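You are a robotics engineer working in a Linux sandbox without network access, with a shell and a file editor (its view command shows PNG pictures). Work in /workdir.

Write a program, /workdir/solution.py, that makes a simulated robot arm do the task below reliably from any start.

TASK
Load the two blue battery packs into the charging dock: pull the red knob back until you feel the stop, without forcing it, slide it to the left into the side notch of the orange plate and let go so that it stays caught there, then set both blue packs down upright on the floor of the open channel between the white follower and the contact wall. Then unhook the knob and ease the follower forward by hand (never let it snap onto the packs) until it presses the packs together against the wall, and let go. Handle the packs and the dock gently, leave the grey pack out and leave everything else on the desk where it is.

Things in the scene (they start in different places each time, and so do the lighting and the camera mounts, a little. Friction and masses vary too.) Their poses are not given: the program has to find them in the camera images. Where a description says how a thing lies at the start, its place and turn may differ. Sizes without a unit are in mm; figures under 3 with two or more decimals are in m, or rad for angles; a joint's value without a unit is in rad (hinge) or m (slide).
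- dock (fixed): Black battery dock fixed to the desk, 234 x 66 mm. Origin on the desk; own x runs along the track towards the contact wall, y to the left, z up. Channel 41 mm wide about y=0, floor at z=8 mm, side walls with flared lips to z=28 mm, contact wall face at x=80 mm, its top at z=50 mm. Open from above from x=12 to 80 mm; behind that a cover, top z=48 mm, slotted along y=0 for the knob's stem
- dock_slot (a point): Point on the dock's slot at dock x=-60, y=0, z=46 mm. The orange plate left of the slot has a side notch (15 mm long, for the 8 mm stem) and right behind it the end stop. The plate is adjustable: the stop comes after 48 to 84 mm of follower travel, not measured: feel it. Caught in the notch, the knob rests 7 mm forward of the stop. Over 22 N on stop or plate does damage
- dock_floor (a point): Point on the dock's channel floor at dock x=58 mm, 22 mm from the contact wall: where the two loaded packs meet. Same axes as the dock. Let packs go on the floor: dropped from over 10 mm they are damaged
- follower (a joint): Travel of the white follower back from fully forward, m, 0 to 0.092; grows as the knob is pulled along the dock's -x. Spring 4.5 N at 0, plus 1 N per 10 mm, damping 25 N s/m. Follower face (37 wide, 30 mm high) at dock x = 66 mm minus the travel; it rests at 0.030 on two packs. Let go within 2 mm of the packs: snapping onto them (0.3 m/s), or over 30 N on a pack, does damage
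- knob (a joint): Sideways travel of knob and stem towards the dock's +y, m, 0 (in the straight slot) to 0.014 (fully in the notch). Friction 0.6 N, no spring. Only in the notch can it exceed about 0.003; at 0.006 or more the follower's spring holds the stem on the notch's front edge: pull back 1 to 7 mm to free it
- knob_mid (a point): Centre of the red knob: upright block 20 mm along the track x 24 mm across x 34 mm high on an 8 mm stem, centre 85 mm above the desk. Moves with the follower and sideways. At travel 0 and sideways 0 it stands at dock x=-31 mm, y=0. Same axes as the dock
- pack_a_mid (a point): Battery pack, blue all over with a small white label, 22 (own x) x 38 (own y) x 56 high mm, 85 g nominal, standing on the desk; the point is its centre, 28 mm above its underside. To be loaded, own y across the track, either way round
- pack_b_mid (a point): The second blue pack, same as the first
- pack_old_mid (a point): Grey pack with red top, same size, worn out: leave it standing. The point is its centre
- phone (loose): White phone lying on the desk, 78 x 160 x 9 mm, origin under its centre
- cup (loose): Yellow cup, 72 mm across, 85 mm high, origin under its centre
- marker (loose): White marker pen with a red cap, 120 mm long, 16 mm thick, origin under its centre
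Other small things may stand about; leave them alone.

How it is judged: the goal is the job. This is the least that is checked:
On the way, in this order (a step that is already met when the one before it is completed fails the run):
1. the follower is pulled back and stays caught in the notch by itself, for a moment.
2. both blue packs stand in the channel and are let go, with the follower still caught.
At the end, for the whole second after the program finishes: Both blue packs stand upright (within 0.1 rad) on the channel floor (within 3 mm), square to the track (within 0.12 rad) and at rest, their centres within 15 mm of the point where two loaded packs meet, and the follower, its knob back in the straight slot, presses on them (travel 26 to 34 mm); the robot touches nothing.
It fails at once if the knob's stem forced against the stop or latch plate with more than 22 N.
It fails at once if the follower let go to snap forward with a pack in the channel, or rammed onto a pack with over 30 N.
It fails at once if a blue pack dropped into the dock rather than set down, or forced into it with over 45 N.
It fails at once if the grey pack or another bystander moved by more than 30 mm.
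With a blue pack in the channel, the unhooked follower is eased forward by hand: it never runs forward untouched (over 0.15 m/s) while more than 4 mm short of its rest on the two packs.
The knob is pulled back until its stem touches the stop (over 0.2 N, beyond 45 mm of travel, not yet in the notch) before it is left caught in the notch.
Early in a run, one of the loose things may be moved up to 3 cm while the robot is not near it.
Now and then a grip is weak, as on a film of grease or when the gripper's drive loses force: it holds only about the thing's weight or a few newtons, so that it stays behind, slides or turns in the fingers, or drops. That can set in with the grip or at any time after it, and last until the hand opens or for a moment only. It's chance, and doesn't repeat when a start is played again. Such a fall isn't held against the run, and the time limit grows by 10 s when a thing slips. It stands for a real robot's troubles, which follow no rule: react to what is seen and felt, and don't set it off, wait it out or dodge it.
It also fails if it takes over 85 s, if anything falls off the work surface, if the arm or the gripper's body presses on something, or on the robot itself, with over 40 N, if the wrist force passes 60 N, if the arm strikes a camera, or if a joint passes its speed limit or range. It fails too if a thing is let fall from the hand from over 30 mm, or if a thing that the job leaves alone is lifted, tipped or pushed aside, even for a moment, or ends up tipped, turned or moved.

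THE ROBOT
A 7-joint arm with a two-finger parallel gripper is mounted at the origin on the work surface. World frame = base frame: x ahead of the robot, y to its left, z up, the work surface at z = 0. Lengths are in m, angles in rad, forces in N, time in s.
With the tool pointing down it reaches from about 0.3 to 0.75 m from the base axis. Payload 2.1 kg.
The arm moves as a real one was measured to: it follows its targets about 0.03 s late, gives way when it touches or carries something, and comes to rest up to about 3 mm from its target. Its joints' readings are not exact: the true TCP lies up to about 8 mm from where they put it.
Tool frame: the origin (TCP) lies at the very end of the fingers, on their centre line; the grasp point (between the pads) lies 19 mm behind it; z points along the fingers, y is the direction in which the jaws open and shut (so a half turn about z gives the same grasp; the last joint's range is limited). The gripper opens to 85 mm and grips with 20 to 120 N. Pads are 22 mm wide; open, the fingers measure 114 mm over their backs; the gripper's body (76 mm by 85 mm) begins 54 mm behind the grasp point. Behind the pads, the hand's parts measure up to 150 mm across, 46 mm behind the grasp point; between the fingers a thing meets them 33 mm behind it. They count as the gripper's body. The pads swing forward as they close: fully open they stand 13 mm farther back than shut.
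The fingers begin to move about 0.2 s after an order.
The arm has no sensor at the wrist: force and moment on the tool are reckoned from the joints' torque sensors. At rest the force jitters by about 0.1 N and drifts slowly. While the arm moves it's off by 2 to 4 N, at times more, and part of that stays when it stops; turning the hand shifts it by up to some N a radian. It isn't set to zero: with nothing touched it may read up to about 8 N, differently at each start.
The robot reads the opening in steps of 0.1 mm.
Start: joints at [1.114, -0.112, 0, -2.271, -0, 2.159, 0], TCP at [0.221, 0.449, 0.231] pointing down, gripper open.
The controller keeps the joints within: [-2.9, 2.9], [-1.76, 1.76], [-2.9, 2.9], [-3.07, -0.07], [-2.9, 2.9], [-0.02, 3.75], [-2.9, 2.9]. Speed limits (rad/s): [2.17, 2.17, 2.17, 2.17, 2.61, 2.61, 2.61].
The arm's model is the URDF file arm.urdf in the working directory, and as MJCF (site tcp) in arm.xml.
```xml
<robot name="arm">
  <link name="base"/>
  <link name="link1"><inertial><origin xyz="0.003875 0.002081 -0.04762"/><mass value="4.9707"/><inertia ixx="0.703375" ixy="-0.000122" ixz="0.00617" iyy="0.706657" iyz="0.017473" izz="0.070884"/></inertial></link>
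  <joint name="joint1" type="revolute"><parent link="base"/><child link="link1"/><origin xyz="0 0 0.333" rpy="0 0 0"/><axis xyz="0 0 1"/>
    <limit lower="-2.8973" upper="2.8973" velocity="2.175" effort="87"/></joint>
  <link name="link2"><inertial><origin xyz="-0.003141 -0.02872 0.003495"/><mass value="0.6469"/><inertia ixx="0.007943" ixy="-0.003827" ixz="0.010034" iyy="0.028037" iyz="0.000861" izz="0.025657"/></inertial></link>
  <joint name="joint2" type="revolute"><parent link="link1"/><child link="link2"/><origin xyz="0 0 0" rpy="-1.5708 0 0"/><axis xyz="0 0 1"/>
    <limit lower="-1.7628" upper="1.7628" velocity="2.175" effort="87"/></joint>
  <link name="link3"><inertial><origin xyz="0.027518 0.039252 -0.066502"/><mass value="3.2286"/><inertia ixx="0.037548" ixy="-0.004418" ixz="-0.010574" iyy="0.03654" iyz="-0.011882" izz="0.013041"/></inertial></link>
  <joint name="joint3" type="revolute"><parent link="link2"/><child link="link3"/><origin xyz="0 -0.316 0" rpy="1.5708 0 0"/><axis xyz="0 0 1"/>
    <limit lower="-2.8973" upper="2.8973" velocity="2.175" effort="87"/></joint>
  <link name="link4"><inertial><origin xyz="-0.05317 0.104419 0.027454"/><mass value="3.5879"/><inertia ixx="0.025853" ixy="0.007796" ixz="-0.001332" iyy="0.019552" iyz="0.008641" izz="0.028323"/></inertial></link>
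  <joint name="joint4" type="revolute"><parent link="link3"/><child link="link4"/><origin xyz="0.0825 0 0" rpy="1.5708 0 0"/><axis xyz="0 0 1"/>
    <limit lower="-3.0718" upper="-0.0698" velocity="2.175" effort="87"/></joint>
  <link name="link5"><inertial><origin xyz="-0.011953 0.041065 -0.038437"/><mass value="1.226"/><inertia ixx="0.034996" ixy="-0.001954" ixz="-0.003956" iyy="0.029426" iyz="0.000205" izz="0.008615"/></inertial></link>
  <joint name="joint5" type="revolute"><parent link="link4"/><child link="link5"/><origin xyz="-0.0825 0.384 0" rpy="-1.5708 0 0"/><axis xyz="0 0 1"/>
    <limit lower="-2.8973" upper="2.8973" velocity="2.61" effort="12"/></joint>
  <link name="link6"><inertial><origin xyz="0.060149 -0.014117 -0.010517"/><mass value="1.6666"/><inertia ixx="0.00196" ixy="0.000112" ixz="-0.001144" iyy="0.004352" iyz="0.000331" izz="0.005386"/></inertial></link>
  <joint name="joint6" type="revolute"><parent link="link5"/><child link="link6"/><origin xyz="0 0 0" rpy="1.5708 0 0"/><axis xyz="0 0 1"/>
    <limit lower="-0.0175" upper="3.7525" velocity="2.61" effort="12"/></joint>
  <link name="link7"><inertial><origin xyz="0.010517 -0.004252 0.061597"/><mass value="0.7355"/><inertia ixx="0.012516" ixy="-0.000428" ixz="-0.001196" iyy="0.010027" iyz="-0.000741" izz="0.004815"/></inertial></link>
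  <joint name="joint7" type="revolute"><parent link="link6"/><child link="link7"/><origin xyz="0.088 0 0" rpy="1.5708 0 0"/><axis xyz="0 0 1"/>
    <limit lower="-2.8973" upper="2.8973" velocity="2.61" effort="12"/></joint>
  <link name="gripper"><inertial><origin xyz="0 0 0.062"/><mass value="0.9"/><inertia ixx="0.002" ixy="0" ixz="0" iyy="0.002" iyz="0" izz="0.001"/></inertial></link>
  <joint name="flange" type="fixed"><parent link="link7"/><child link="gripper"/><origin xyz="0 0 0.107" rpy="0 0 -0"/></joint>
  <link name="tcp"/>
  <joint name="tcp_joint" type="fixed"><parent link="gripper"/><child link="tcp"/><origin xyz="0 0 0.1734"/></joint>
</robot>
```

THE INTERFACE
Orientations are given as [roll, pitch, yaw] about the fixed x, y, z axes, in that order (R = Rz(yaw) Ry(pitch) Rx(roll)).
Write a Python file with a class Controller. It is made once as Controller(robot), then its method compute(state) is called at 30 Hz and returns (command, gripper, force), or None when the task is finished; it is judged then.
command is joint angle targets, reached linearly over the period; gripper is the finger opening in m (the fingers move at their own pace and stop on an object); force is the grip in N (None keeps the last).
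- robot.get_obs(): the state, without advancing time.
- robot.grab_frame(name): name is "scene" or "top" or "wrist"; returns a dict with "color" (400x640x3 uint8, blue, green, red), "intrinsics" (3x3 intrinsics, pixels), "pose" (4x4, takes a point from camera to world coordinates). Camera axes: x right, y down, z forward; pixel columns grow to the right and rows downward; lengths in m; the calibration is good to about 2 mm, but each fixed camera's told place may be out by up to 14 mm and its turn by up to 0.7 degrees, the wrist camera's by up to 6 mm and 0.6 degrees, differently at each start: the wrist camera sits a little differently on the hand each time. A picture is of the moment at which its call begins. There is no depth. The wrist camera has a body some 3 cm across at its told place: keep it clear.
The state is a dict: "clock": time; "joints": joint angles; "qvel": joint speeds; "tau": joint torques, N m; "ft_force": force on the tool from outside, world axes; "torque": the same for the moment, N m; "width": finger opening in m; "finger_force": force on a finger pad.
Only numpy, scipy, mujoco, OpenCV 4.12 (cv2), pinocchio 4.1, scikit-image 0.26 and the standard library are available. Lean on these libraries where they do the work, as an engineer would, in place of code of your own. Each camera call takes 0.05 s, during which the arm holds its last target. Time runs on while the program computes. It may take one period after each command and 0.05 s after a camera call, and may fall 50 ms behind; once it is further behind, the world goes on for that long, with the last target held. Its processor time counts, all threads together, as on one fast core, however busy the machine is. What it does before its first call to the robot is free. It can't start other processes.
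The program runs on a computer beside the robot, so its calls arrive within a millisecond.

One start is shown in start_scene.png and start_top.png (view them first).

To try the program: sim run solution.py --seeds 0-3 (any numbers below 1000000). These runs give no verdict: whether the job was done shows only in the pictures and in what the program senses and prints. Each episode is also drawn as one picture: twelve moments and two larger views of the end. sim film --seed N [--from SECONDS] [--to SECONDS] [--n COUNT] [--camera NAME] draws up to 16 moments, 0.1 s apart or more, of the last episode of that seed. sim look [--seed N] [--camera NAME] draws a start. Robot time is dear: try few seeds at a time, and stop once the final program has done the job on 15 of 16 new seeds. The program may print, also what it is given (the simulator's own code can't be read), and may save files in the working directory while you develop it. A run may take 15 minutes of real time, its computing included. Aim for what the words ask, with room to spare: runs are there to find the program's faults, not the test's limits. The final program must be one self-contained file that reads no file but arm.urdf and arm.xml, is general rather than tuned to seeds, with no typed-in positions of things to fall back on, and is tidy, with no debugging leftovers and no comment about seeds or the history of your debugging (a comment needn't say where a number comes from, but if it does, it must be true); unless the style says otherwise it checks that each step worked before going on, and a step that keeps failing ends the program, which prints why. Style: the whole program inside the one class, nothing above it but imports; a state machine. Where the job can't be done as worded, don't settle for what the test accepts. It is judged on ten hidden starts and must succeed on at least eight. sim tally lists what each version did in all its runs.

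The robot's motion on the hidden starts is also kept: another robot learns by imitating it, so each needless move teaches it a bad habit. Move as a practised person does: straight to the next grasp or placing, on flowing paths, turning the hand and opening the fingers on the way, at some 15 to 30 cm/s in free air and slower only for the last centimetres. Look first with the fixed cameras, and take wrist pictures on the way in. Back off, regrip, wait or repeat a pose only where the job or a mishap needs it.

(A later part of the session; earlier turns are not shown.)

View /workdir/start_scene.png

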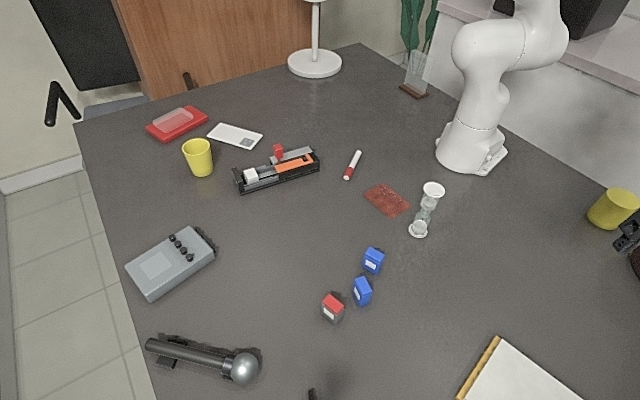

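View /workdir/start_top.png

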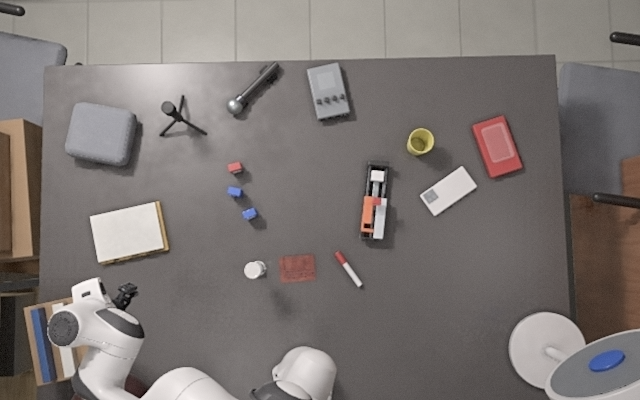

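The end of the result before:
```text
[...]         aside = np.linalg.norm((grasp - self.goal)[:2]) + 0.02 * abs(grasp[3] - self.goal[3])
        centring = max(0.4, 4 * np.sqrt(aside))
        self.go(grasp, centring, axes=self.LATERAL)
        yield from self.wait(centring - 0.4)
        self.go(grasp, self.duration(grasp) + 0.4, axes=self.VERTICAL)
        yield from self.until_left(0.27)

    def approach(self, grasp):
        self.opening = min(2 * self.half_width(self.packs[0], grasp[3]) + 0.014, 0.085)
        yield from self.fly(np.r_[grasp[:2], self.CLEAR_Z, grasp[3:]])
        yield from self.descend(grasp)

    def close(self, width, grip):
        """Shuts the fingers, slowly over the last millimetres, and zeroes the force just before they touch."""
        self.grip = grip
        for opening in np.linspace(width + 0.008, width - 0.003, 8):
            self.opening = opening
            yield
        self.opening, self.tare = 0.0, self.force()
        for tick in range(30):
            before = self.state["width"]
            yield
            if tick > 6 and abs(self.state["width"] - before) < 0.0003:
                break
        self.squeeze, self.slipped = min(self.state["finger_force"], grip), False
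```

```bash
cd /workdir && sim run solution.py --seeds 100-103 2>&1 | tail -60
```

```bash
cd /workdir && sed -n 470,1130p solution.py
```

```text
seed 100: ran (31.55 s)
  peaks (forces smoothed over 0.04 s; joint_speed as a share of its limit): {'wrist_N': 18.14, 'joint_speed': 0.76}
  printed:
    Both packs are loaded.
seed 101: ran (31.65 s)
  peaks (forces smoothed over 0.04 s; joint_speed as a share of its limit): {'wrist_N': 18.62, 'joint_speed': 0.69}
  printed:
    Both packs are loaded.
seed 102: ran (31.88 s)
  peaks (forces smoothed over 0.04 s; joint_speed as a share of its limit): {'wrist_N': 20.95, 'joint_speed': 0.72}
  printed:
    Both packs are loaded.
seed 103: ran (30.22 s)
  peaks (forces smoothed over 0.04 s; joint_speed as a share of its limit): {'wrist_N': 17.19, 'joint_speed': 0.69}
  printed:
    Both packs are loaded.
seed 100 drawn, picture: /workdir/pics/film_32_100.png
seed 101 drawn, picture: /workdir/pics/film_32_101.png
seed 102 drawn, picture: /workdir/pics/film_32_102.png
seed 103 drawn, picture: /workdir/pics/film_32_103.png
4 run
```

```text
        self.squeeze, self.slipped = min(self.state["finger_force"], grip), False

    def let_go(self, opening):
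        gripped = self.state["width"]
        self.opening, self.squeeze, self.held = min(max(opening, gripped + 0.01), 0.085), 0.0, None
        for _ in range(15):
            if self.state["width"] > gripped + 0.003:
                break
            yield
        self.trimming = True

    def take_pack(self, axis):
        """Closes on the pack across the given one of its axes; the jaws centre and square it."""
        yield from self.close(2 * self.PACK_HALF[axis], self.PACK_GRIP)
        held = self.tool().inverse() * self.packs[0]
        across = held.rotation[:, axis]
        turn = Rotation.align_vectors([0, np.sign(across[1]), 0], across)[0].as_matrix() @ held.rotation
        self.held = pin.SE3(turn * (-1, -1, 1) if turn[0, 0] < 0 else turn, held.translation * (1, 0, 1))

    def lower(self, target, interrupted=lambda: False):
        """Lowers the held pack until it is felt to touch; returns how far above the target it stopped."""
        above = np.r_[target[:2], min(target[2] + 0.005, self.goal[2]), target[3:]]
        self.go(above, 0.35, axes=self.LATERAL)
        self.go(above, 0.35 + 3 * np.sqrt(self.goal[2] - above[2]), axes=self.VERTICAL)
        recent = deque(maxlen=15)

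        def touched():
            recent.append(self.force()[2])
            rise = recent[-1] - np.median(recent)
            near = self.trail[-1][2] < target[2] + 0.003
            held_up = self.stalled(2) and self.trail[-1][2] > self.pose[2] + 0.0018
            return rise > (3 if near else 6) or (near and held_up)

        def done():
            return touched() or self.lost() or (interrupted() and self.pose[2] > above[2])

        yield from self.until_left(0.25, unless=done)
        if self.left() > 0.25 and interrupted():
            self.brake(0.15)
        else:
            yield from self.creep((0, 0, -0.012), 0.0105, done)
        return self.trail[-1][2] - target[2]

    def put_on_desk(self, pack, target):
        if not self.lost():
            yield from self.lower(target)
        if self.lost():
            return self.retry(self.search, "the pack slipped out of the fingers")
        self.packs[0] = pack
        yield from self.let_go(self.state["width"] + 0.014)
        return self.search

    def creep(self, velocity, limit, done):
        """Moves slowly along the dock's axes until done() or the limit; returns whether it was done."""
        step = np.r_[self.dock().rotation @ velocity, 0, 0] * self.PERIOD
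        for tick in range(1, round(limit / np.linalg.norm(step)) + 1):
            if done():
                self.halt()
                return True
            self.goal = self.goal + step * min(1, tick / 4)
            yield
        return False

    def unload(self, limit, rest=np.inf, speed=0.018):
        """Moves the knob forward until the spring no longer pulls at the travel `rest`, or it is blocked before."""
        def resting():
            return self.pull() < -4 or (self.pull() < 2.5 and self.stalled(0) and self.travel() < rest + 0.002)

        return (yield from self.creep((speed, 0, 0), limit, resting))

    # ------------------------------------------------------------------ where things and the hand go

    def dock(self, x=None):
        px, py, yaw = (self.x if x is None else x)[self.DOCK]
        return pin.SE3(pin.rpy.rpyToMatrix(0, 0, yaw), np.array([px, py, 0]))

    def survey_error(self):
        return self.dock().translation - self.first_sight[0]

    def free_channel(self):
        """Rear and front end, in dock x, of the part of the channel that is still empty."""
        front = min([self.dock().actInv(pack.translation)[0] - self.PACK_HALF[0] for pack in self.loaded],
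                    default=self.WALL_X)
        return self.FOLLOWER_X - self.x[self.TRAVEL], front

    def slot(self, height):
        """Pose for the next pack, with the channel's spare length shared between the gaps."""
        rear, front = self.free_channel()
        gap = min(0.005, (front - rear - 2 * self.PACK_HALF[0] * len(self.packs)) / (len(self.packs) + 1))
        centre = np.array([front - gap - self.PACK_HALF[0], 0, self.FLOOR_Z + self.PACK_HALF[2] + height])
        return self.dock() * pin.SE3(np.eye(3), centre)

    def is_loaded(self, pack):
        """Whether the pack stands square on the channel floor and leaves room for the one to follow."""
        local = self.dock().inverse() * pack
        (x, y, z), (rear, front) = local.translation, self.free_channel()
        rear += (len(self.packs) - 1) * (2 * self.PACK_HALF[0] + 0.005)
        return (local.rotation[2, 2] > 0.99 and abs(local.rotation[1, 0]) < 0.15 and abs(y) < 0.004
                and abs(z - self.FLOOR_Z - self.PACK_HALF[2]) < 0.004 and rear + 0.009 < x < front - 0.007)

    def at_knob(self, z, behind=0.0):
        point = np.array([self.KNOB_X - self.x[self.TRAVEL] - behind, self.x[self.SIDE], z])
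        return np.r_[self.dock() * point, self.x[self.YAW] - np.pi / 2, 0]

    def at_pack(self, height):
        pack = self.packs[0]
        return np.r_[pack.translation + (0, 0, height), self.nearest(self.heading(pack.rotation), self.x[self.YAW]), 0]

    def at_slot(self, height):
        return self.as_vector(self.slot(height) * self.held.inverse())

    def at_height(self, z):
        return np.r_[self.goal[:2], z, self.goal[3:]]

    def at_lookout(self, first, dropped):
        """Hand pose from which to see a stray pack: aslant so that its label shows, or from straight above."""
        pack = self.packs[0]
        azimuth = np.arctan2(pack.translation[1], pack.translation[0])
        yaw = np.clip(self.goal[3], azimuth - 2, azimuth + 2)
        if self.over_channel(pack.translation):
            yaw, offset = self.x[self.YAW], (0.07, 0.0 if first else 0.04, 0)
        else:
            if not first and abs(pack.rotation[2, 0]) < 0.7:
                yaw = self.nearest(np.arctan2(pack.rotation[1, 0], pack.rotation[0, 0]), azimuth)
            offset = (0.05 if first and dropped else -0.01, 0, 0)
        return np.r_[(pack.translation + pin.rpy.rpyToMatrix(0, 0, yaw) @ offset)[:2], self.HIGH_Z + 0.01, yaw, 0]

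    def over_channel(self, point):
        x, y, _ = self.dock().actInv(point)
        return abs(y) < 0.025 and -0.01 < x < self.WALL_X

    @staticmethod
    def heading(rotation):
        """Direction of a lying pack's top end, or of a standing pack's own x axis."""
        x, y, _ = rotation[:, 2 if abs(rotation[2, 2]) < 0.7 else 0]
        return np.arctan2(y, x)

    @staticmethod
    def nearest(yaw, reference):
        return reference + (yaw - reference + np.pi / 2) % np.pi - np.pi / 2

    @staticmethod
    def as_vector(pose):
        _, pitch, yaw = pin.rpy.matrixToRpy(pose.rotation)
        return np.r_[pose.translation, yaw, pitch]

    @staticmethod
    def as_pose(vector):
        return pin.SE3(pin.rpy.rpyToMatrix(np.pi, vector[4], vector[3]), np.array(vector[:3], float))

    # ------------------------------------------------------------------ room on the desk

    def clearance_map(self, view):
        """Distance from each pixel of the top picture to the nearest outline, blue packs and their shadows aside."""
        image, camera = view["image"], view["told"]
        rows, columns = np.indices(image.shape[:2])
        spots = self.project(view, camera.inverse(), np.array(self.first_sight[1]))
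        from_packs = np.min([np.hypot(columns - u, rows - v) for u, v in spots], axis=0)
        shadowless = cv2.Canny(np.maximum(image, cv2.medianBlur(image, 41)), 60, 120)
        outlines = np.where(from_packs < 35, shadowless * (from_packs > 12), cv2.Canny(image, 60, 120))
        return cv2.distanceTransform(255 - outlines, cv2.DIST_L2, 3) * (camera.translation[2] / view["K"][0, 0])

    def room(self, points):
        """Distance from points on the desk to the nearest thing, the current pack aside."""
        view = self.overview
        if "clearance" not in view:
            view["clearance"] = self.clearance_map(view)
        as_surveyed = pin.SE3(np.eye(3), -self.survey_error())
        room = self.sample(view, view["clearance"], as_surveyed, points * (1, 1, 0) + (0, 0, 0.03))
        for pack in self.packs[1:]:
            room = np.minimum(room, np.linalg.norm((points - pack.translation)[..., :2], axis=-1) - 0.022)
        return room

    def room_to_lean(self, sites, directions):
        """Least room along the stretch of desk that the hand passes over when it turns a pack up."""
        along = np.c_[np.cos(directions), np.sin(directions), np.zeros(len(sites))]
        return self.room(sites[:, None] + np.linspace(-0.17, 0.15, 17)[:, None] * along[:, None]).min(axis=1)

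    def best_clearing(self):
        radius, azimuth, skew = np.array(list(itertools.product(
            np.arange(0.44, 0.63, 0.02), np.arange(-0.7, 0.8, 0.05), (-0.3, 0, 0.3)))).T
        sites = np.c_[radius * np.cos(azimuth), radius * np.sin(azimuth), np.zeros(len(radius))]
        directions = azimuth + np.pi / 2 + skew
        room = np.minimum(self.room_to_lean(sites, directions), self.room_to_lean(sites, directions + np.pi))
        best = np.argmax(np.minimum(room, 0.09) - 0.04 * np.linalg.norm(sites[:, :2] - self.goal[:2], axis=1))
        return sites[best], directions[best], room[best]

    def can_turn_up(self, pack):
        x, y, _ = pack.translation
        direction = self.heading(pack.rotation)
        reachable = 0.42 < np.hypot(x, y) < 0.65 and abs(np.cos(direction - np.arctan2(y, x))) < 0.45
        room = self.room_to_lean(pack.translation[None], np.array([direction]))[0]
        return reachable and room > min(0.07, self.best_clearing()[2] - 0.015)

    def highest_under(self, points):
        """Top of the highest thing below any of the points."""
        x, y, _ = ((points - self.dock().translation) @ self.dock().rotation).T
        knob, face = self.KNOB_X - self.x[self.TRAVEL], self.FOLLOWER_X - self.x[self.TRAVEL]
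        blocks = [(-0.143, 0.095, 0.035, 0.028), (-0.143, 0.012, 0.035, 0.048), (self.WALL_X, 0.095, 0.035, 0.050),
                  (face - 0.03, face, 0.019, 0.040), (knob - 0.02, knob + 0.02, 0.035, 0.102)]
        if self.loaded:
            blocks.append((self.free_channel()[1], self.WALL_X, 0.019, 0.064))
        tops = [top for rear, front, half, top in blocks if np.any((x > rear) & (x < front) & (np.abs(y) < half))]
        off_dock = (np.abs(y) > 0.06) | (np.abs(x + 0.024) > 0.145)
        return max(tops + [0.06 * np.any(off_dock & (self.room(points) < 0.004))])

    def half_width(self, pack, yaw):
        """Half the pack's extent between jaws that are turned to the given yaw."""
        return np.abs((-np.sin(yaw), np.cos(yaw), 0) @ pack.rotation) @ self.PACK_HALF

    def plan_grasp(self, pack):
        """The grasp from above that reaches furthest down the pack, and the pack's axis across the jaws."""
        best, plan = 0.005, (None, None)
        centre, top = pack.translation, pack.translation[2] + np.abs(pack.rotation[2]) @ self.PACK_HALF
        for axis, enough in ((1, 0.0145), (0, 0.013), (2, 0.012)):
            across = pack.rotation[:, axis]
            if abs(across[2]) > 0.65:
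                continue
            yaw = self.nearest(np.arctan2(across[1], across[0]) + np.pi / 2, np.arctan2(centre[1], centre[0]))
            fingers = np.array([(x, side * (self.half_width(pack, yaw) + y), 0) for x in (-0.011, 0, 0.011)
                                for side in (-1, 1) for y in (0.004, 0.013, 0.022)])
            below = self.highest_under(centre + fingers @ pin.rpy.rpyToMatrix(0, 0, yaw).T)
            z = max(below + 0.005, top - 0.027 - 0.03 * abs(across[2]), 0.007)
            if min(top - z, enough) > best:
                best, plan = min(top - z, enough), (np.r_[centre[:2], z, yaw, 0], axis)
        return plan

    # ------------------------------------------------------------------ motion

    def go(self, goal, duration, axes=range(5), delay=0.0):
        """Adds a move that takes the given axes to the goal, on top of the moves under way."""
        change = np.zeros(5)
        change[axes] = (goal - self.goal)[axes]
        self.goal = self.goal + change
        self.moves.append((change, self.time + delay, duration))

    def shift(self, duration, dx=0.0, dy=0.0, delay=0.0):
        self.go(self.goal + np.r_[self.dock().rotation @ (dx, dy, 0), 0, 0], duration, delay=delay)

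    def halt(self):
        self.goal, self.moves = self.pose, []

    def brake(self, duration=0.3):
        """Replaces the moves under way by the second half of one that matches the present speed."""
        velocity = (self.commanded[-1] - self.commanded[0]) / self.PERIOD
        change = 2 * duration * velocity / (np.diff(self.profile).max() * (len(self.profile) - 1))
        self.goal, self.moves = self.pose + change / 2, [(change, self.time - duration, 2 * duration)]

    def duration(self, goal):
        change = np.abs(goal - self.goal)
        distance = np.linalg.norm(change[:3])
        return max(distance / 0.19, 2.2 * np.sqrt(distance), change[3] / 1.15, change[4] / 0.65, 0.4)

    def left(self):
        return max([start + duration - self.time for _, start, duration in self.moves], default=0)

    def until_left(self, seconds, unless=lambda: False):
        while self.left() > seconds and not unless():
            yield

    def wait(self, seconds):
        for _ in range(round(seconds / self.PERIOD)):
            yield

    def advance(self):
        """Steps along the path by one period and returns the joint targets."""
        self.time += self.PERIOD
        self.moves = [move for move in self.moves if self.time < move[1] + move[2]]
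        self.pose = self.goal.copy()
        phases = np.linspace(0, 1, len(self.profile))
        for change, start, duration in self.moves:
            self.pose -= change * (1 - np.interp((self.time - start) / duration, phases, self.profile))
        if self.trimming and self.commanded and np.linalg.norm((self.pose - self.commanded[0])[:2]) < 0.001:
            self.trim[:2] = np.clip(self.trim[:2] + 0.08 * (self.commanded[0] - self.trail[-1])[:2], -0.003, 0.003)
        self.commanded.append(self.pose)
        self.joint_offsets += 0.15 * (self.x[self.JOINTS] - self.joint_offsets)
        q = self.inverse(self.as_pose(self.pose + self.trim), self.q + self.joint_offsets) - self.joint_offsets
        change = np.clip(q, self.model.lowerPositionLimit + 0.04, self.model.upperPositionLimit - 0.04) - self.q
        self.q = self.q + change / max(1, np.max(np.abs(change) / (0.8 * self.model.velocityLimit * self.PERIOD)))
        return self.q.copy()

    def forward(self, q):
        pin.forwardKinematics(self.model, self.data, q)
        return pin.updateFramePlacement(self.model, self.data, self.tcp).copy()

    def inverse(self, target, q):
        """Joint angles near q for a tool pose; the third joint, the spare one, stays put."""
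< truncated lines 288-391 >
...))
                cv2.fillConvexPoly(other, cv2.convexHull(uv.round().astype(np.int32)), 255)
        mask &= ~other
        without_slivers = cv2.morphologyEx(mask, cv2.MORPH_OPEN, np.ones((7, 7)))
        mask = np.where(cv2.dilate(other, np.ones((13, 13))), without_slivers, mask)

        def distance(outline):
            return np.linalg.norm((self.on_plane(view, outline.mean(axis=0), 0.028) - self.packs[0].translation)[:2])

        outline = min(self.outlines(view, mask), key=distance, default=None)
        return outline if outline is not None and distance(outline) < within else None

    def spot_from_afar(self):
        for name in ("scene", "top"):
            view = self.picture(name)
            outline = self.stray_outline(view, 0.35)
            if outline is not None:
                point = self.on_plane(view, outline.mean(axis=0), 0.02)
                if 0.3 < np.hypot(*point[:2]) < 0.76:
                    self.packs[0].translation = point
                    return

    def is_clear(self, view, outline):
        """Whether an outline is cut neither by the picture's border nor by the fingers."""
        fingers = self.project(view, self.lens(view, self.x).inverse(), np.array([-0.011, 0, -0.013]))[1]
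        return outline.min() > 2 and outline[:, 0].max() < view["image"].shape[1] - 3 and outline[:, 1].max() < fingers

    def top_end_up(self, sights, pack):
        """Turns the pose so that its z axis points to the end away from the label; tells if that was seen."""
        evidence = 0.0
        for view, _ in sights:
            eye = pack.actInv(self.camera(view, self.x).translation)
            if (abs(eye[0]) - self.PACK_HALF[0]) / np.linalg.norm(eye) > 0.15:
                spots = np.array([[(np.sign(eye[0]) * self.PACK_HALF[0], y, z) for y in (-0.006, 0, 0.006)]
                                  for z in (0.010, -0.010)])
                upper, lower = self.sample(view, self.blueness(view["image"]), pack, spots).mean(axis=1)
                evidence += upper - lower
        labelled = abs(evidence) > 12
        believed = self.packs[0].rotation[:, 2] @ pack.rotation[:, 2]
        if (evidence if labelled else believed) < 0:
            pack = pin.SE3(pack.rotation * (1, -1, -1), pack.translation)
        return pack, labelled

    # ------------------------------------------------------------------ rough poses from colour patches

    def find_dock(self, view):
        """Tries all turns about each orange patch for the one at which the dock's parts show their colours."""
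        masks = {colour: self.mask(view["image"], colour) for colour in self.HSV_RANGES}
        spread = np.array(list(itertools.product((-0.75, -0.25, 0.25, 0.75), (-0.5, 0.5), (1,))))
        yaws = np.arange(-np.pi, np.pi, 0.04)
        turns = Rotation.from_rotvec(np.outer(yaws, (0, 0, 1))).as_matrix()
        best, found, x = 0.6, False, self.x.copy()
        for outline in self.outlines(view, masks["orange"]):
            centre = self.on_plane(view, (outline.min(axis=0) + outline.max(axis=0)) / 2, 0.046)
            if not 0.25 < np.hypot(*centre[:2]) < 0.85:
                continue
            for stop in np.arange(0.048, 0.085, 0.006):
                x[self.STOP] = stop
                origins = centre - turns @ (0.008 - stop, 0.017, 0.046)
                score = 0
                for part in self.DOCK_PARTS:
                    middle, half, _, colour = self.PARTS[part]
                    points = (middle + spread * half + self.part_offset(part, x)) @ turns.swapaxes(1, 2)
                    hits = self.sample(view, masks[colour], pin.SE3.Identity(), origins[:, None] + points)
                    score += hits.mean(axis=1) / 255 / len(self.DOCK_PARTS)
                if score.max() > best:
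                    best, found = score.max(), True
                    tied = np.flatnonzero(score > best - 0.01)
                    i = tied[len(tied) // 2]
                    self.x[self.DOCK], self.x[self.STOP] = (*origins[i, :2], yaws[i]), stop
        return found

    def find_standing_packs(self, view):
        near = [outline for outline in self.blobs(view, "blue")
                if 0.3 < np.linalg.norm(self.on_plane(view, outline.mean(axis=0), 0.028)[:2]) < 0.8]
        matches = sorted((self.match_standing(view, outline) for outline in near), key=lambda match: match[1])
        return [pack for pack, misfit in matches[:2] if misfit < 2.5]

    def match(self, sights, starts, free):
        """The pack pose whose silhouettes best span the outlines, and its misfit in pixels."""
        corners = self.CORNERS * (self.PACK_HALF - 0.0005)
        extents = np.concatenate([(outline @ self.COMPASS).max(axis=0) + 0.4 for _, _, outline in sights])

        def posed(values, start):
            change = np.zeros(6)
            change[free] = values
            return self.displaced(start, change * (0.01, 0.01, 0.01, 0.4, 0.4, 0.4))

        def misfit(values, start):
            pose = posed(values, start)
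            return np.concatenate([(self.project(view, to_camera * pose, corners) @ self.COMPASS).max(axis=0)
                                   for view, to_camera, _ in sights]) - extents

        fits = [(least_squares(misfit, np.zeros(len(free)), args=(start,), max_nfev=2 * len(free)), start)
                for start in starts]
        result, start = min(fits, key=lambda fit: fit[0].cost)
        return posed(result.x, start), np.sqrt(np.mean(result.fun ** 2))

    def resting_poses(self, view, outline, roll, pitch, floor=0.0):
        turn = pin.rpy.rpyToMatrix(roll, pitch, 0)
        centre = self.on_plane(view, (outline.min(axis=0) + outline.max(axis=0)) / 2,
                               floor + np.abs(turn[2]) @ self.PACK_HALF)
        return [pin.SE3(pin.rpy.rpyToMatrix(roll, pitch, yaw), centre) for yaw in (-1, 0, 1)]

    def match_standing(self, view, outline):
        sight = (view, self.camera(view, self.x).inverse(), outline)
        return self.match([sight], self.resting_poses(view, outline, 0, 0), [0, 1, 5])

    def match_any_pose(self, sights):
        """Pose of a pack that may stand, lie or lean (None if nothing fits), and whether it rests on a face."""
        view, outline = sights[-1]
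        sights = [(view, self.camera(view, self.x).inverse(), outline) for view, outline in sights]
        floor = self.FLOOR_Z * self.over_channel(self.on_plane(view, outline.mean(axis=0), 0.04))
        starts, matches = [], []
        for roll, pitch in ((0, 0), (0, np.pi / 2), (np.pi / 2, 0)):
            matches.append(self.match(sights[-1:], self.resting_poses(view, outline, roll, pitch, floor), [0, 1, 5]))
            starts += [self.displaced(matches[-1][0], np.r_[0, 0, 0.015, tilt, 0])
                       for tilt in ((0.4, 0), (-0.4, 0), (0, 0.4), (0, -0.4))]
            yield
        pack, misfit = min(matches, key=lambda match: match[1])
        if misfit < 1.3:
            return pack, True
        matches = []
        for start in starts:
            matches.append(self.match(sights, [start], list(range(6))))
            yield
        leaning, leaning_misfit = min(matches, key=lambda match: match[1])
        all_but_resting = (np.abs(leaning.rotation[2]).max() > 0.97
                           and leaning.translation[2] < pack.translation[2] + 0.008)
        if misfit < 2.5 and (all_but_resting or misfit < 1.6 * leaning_misfit):
            return pack, True
        return leaning if leaning_misfit < 3 else None, False

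    # ------------------------------------------------------------------ fine poses from edges

    def edges(self, view, part, pose, reach):
        """Points on a part's silhouette, their normals in the picture, and where along these the edge is seen."""
        centre, half, radius, colour = self.PARTS[part]
        corners = centre + self.CORNERS * (np.array(half) - radius)
        uv, eye = self.project(view, pose, corners), pose.inverse().translation
        ring = cv2.convexHull(uv.astype(np.float32), returnPoints=False).ravel()
        points, normals = [np.empty((0, 3))], [np.empty((0, 2))]
        for a, b in zip(ring, np.roll(ring, -1)):
            length = np.linalg.norm(uv[b] - uv[a])
            often_hidden = part in ("follower", "knob") and self.CORNERS[[a, b], 2].min() < 0
            if length < 8 or often_hidden:
                continue
            outward = np.cross(corners[b] - eye, corners[a] - eye)
            along = np.linspace(3 / length, 1 - 3 / length, int(np.clip(length / 4, 2, 20)))[:, None]
            points.append(corners[a] + along * (corners[b] - corners[a]) + radius * outward / np.linalg.norm(outward))
            normals.append(np.tile((uv[b] - uv[a])[::-1] * (1, -1) / length, (len(along), 1)))
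        points, normals = np.vstack(points), np.vstack(normals)
        if not len(points):
            return points, normals, np.empty(0)
        uv = self.project(view, pose, points)
        steps = np.arange(-round(2 * reach) - 4, round(2 * reach) + 5) / 2
        grid = (uv[:, None] + steps[:, None] * normals[:, None]).astype(np.float32)
        lines = cv2.remap(view["image"], grid, None, cv2.INTER_LINEAR, borderMode=cv2.BORDER_REPLICATE)
        drop = -np.gradient(lines @ np.array(self.CONTRAST[colour], float), axis=1)
        inside = np.roll(self.mask(lines, colour) > 0, 4, axis=1)
        score = (drop * inside * np.exp(-0.5 * (steps / reach) ** 2))[:, 4:-4]
        around = score.argmax(axis=1)[:, None] + np.arange(1, 8)
        found = np.average(steps[around], weights=np.take_along_axis(drop, around, 1).clip(1e-3) ** 2, axis=1)
        good = (score.max(axis=1) > 4) & np.all((uv > 4) & (uv < np.array(view["image"].shape[1::-1]) - 5), axis=1)
        return points[good], normals[good], ((uv * normals).sum(axis=1) + found)[good]

    def fit(self, view, needed, pack=None, in_hand=False, dock_too=True, within=10):
        """Iterated Kalman update of the estimate from the edges in a wrist picture.

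        It is kept only if each part in `needed` ends up with that many edge points within a pixel.
        """
        parts = self.DOCK_PARTS * dock_too + ("pack",) * (pack is not None)
        self.x[self.SHAKE] = self.x[self.PACK] = 0
        self.forget(self.SHAKE, self.PRIOR[self.SHAKE])
        self.forget(self.PACK, self.IN_HAND if in_hand else self.STANDING)
        root = np.linalg.cholesky(self.covariance)

        def poses(z):
            x = self.x + root @ z
            to_camera = self.camera(view, x).inverse()
            dock, parent = to_camera * self.dock(x), self.lens(view, x).inverse() if in_hand else to_camera
            return [parent * self.displaced(pack, x[self.PACK]) if part == "pack"
                    else dock * pin.SE3(np.eye(3), self.part_offset(part, x)) for part in parts]

        def errors(z):
            return [(self.project(view, pose, points) * normals).sum(axis=1) - seen
                    for pose, (points, normals, seen) in zip(poses(z), marks)]

        z = np.zeros(len(self.x))
        for reach in np.geomspace(within, 2.5, 3):
            marks = [self.edges(view, part, pose, reach) for part, pose in zip(parts, poses(z))]
            error = np.concatenate(errors(z))
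            jacobian = np.array([np.concatenate(errors(z + step)) - error for step in 1e-4 * np.eye(len(z))]).T / 1e-4
            linear = error - jacobian @ z
            for scale in np.geomspace(reach, 0.5, 6):
                weight = 1 / (1 + ((linear + jacobian @ z) / scale) ** 2)
                information = np.eye(len(z)) + jacobian.T @ (jacobian * weight[:, None])
                z = -np.linalg.solve(information, jacobian.T @ (weight * linear))
        yield
        view["inliers"] = {part: np.sum(np.abs(error) < 1) for part, error in zip(parts, errors(z))}
        if any(view["inliers"][part] < count for part, count in needed.items()):
            return False
        self.x, self.covariance = self.x + root @ z, root @ np.linalg.solve(information, root.T)
        return True

    def forget(self, index, spread):
        index = np.arange(len(self.x))[index]
        self.covariance[index, :] = self.covariance[:, index] = 0
        self.covariance[index, index] = np.square(spread)

    def part_offset(self, part, x):
        back = {"strip": 0, "plate": x[self.STOP], "stop": x[self.STOP]}.get(part, x[self.TRAVEL])
        return np.array([-back, x[self.SIDE] if part == "knob" else 0, 0])

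    @staticmethod
    def displaced(pose, change):
        return pin.SE3(pin.exp3(change[3:]) @ pose.rotation, pose.translation + change[:3])

    # ------------------------------------------------------------------ cameras

    def picture(self, name="wrist"):
        joints = np.array(self.robot.get_obs()["joints"])
        frame = self.robot.grab_frame(name)
        view = {"image": cv2.GaussianBlur(frame["color"], (0, 0), 0.7), "K": np.array(frame["intrinsics"]),
                "told": pin.SE3(np.array(frame["pose"]))}
        if name == "wrist":
            view.update(joints=joints, mount=self.forward(joints).inverse() * view["told"])
        return view

    def lens(self, view, x):
        """The wrist camera's pose on the hand."""
        return view["mount"] * pin.exp6(x[self.MOUNT] + x[self.SHAKE])

    def camera(self, view, x):
        if "mount" not in view:
            return view["told"]
        return self.forward(view["joints"] + x[self.JOINTS]) * self.lens(view, x)

    @staticmethod
    def project(view, pose, points):
        rays = (points @ pose.rotation.T + pose.translation) @ view["K"].T
        return rays[..., :2] / rays[..., 2:]

    def on_plane(self, view, pixel, z):
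        camera = self.camera(view, self.x)
        ray = camera.rotation @ np.linalg.solve(view["K"], np.r_[pixel, 1])
        return camera.translation + ray * (z - camera.translation[2]) / ray[2]

    def sample(self, view, layer, frame, points):
        """Values of a one-channel layer of the picture at points given in a frame of the world."""
        uv = self.project(view, self.camera(view, self.x).inverse() * frame, points).astype(np.float32)
        return cv2.remap(layer, uv.reshape(-1, *uv.shape[-2:]), None, cv2.INTER_LINEAR).reshape(uv.shape[:-1])

    @staticmethod
    def blueness(image):
        return cv2.subtract(image[..., 0], image[..., 1])

    def mask(self, image, colour):
        if colour == "blue":
            return cv2.inRange(self.blueness(image), 20, 255)
        hsv = cv2.cvtColor(image, cv2.COLOR_BGR2HSV)
        return sum(cv2.inRange(hsv, low, high) for low, high in self.HSV_RANGES[colour])

    @staticmethod
    def outlines(view, mask):
        contours, _ = cv2.findContours(mask, cv2.RETR_EXTERNAL, cv2.CHAIN_APPROX_NONE)
        least = 300 if "mount" in view else 40
        return [contour[:, 0].astype(float) for contour in contours if cv2.contourArea(contour) > least]

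    def blobs(self, view, colour):
        return self.outlines(view, self.mask(view["image"], colour))
```

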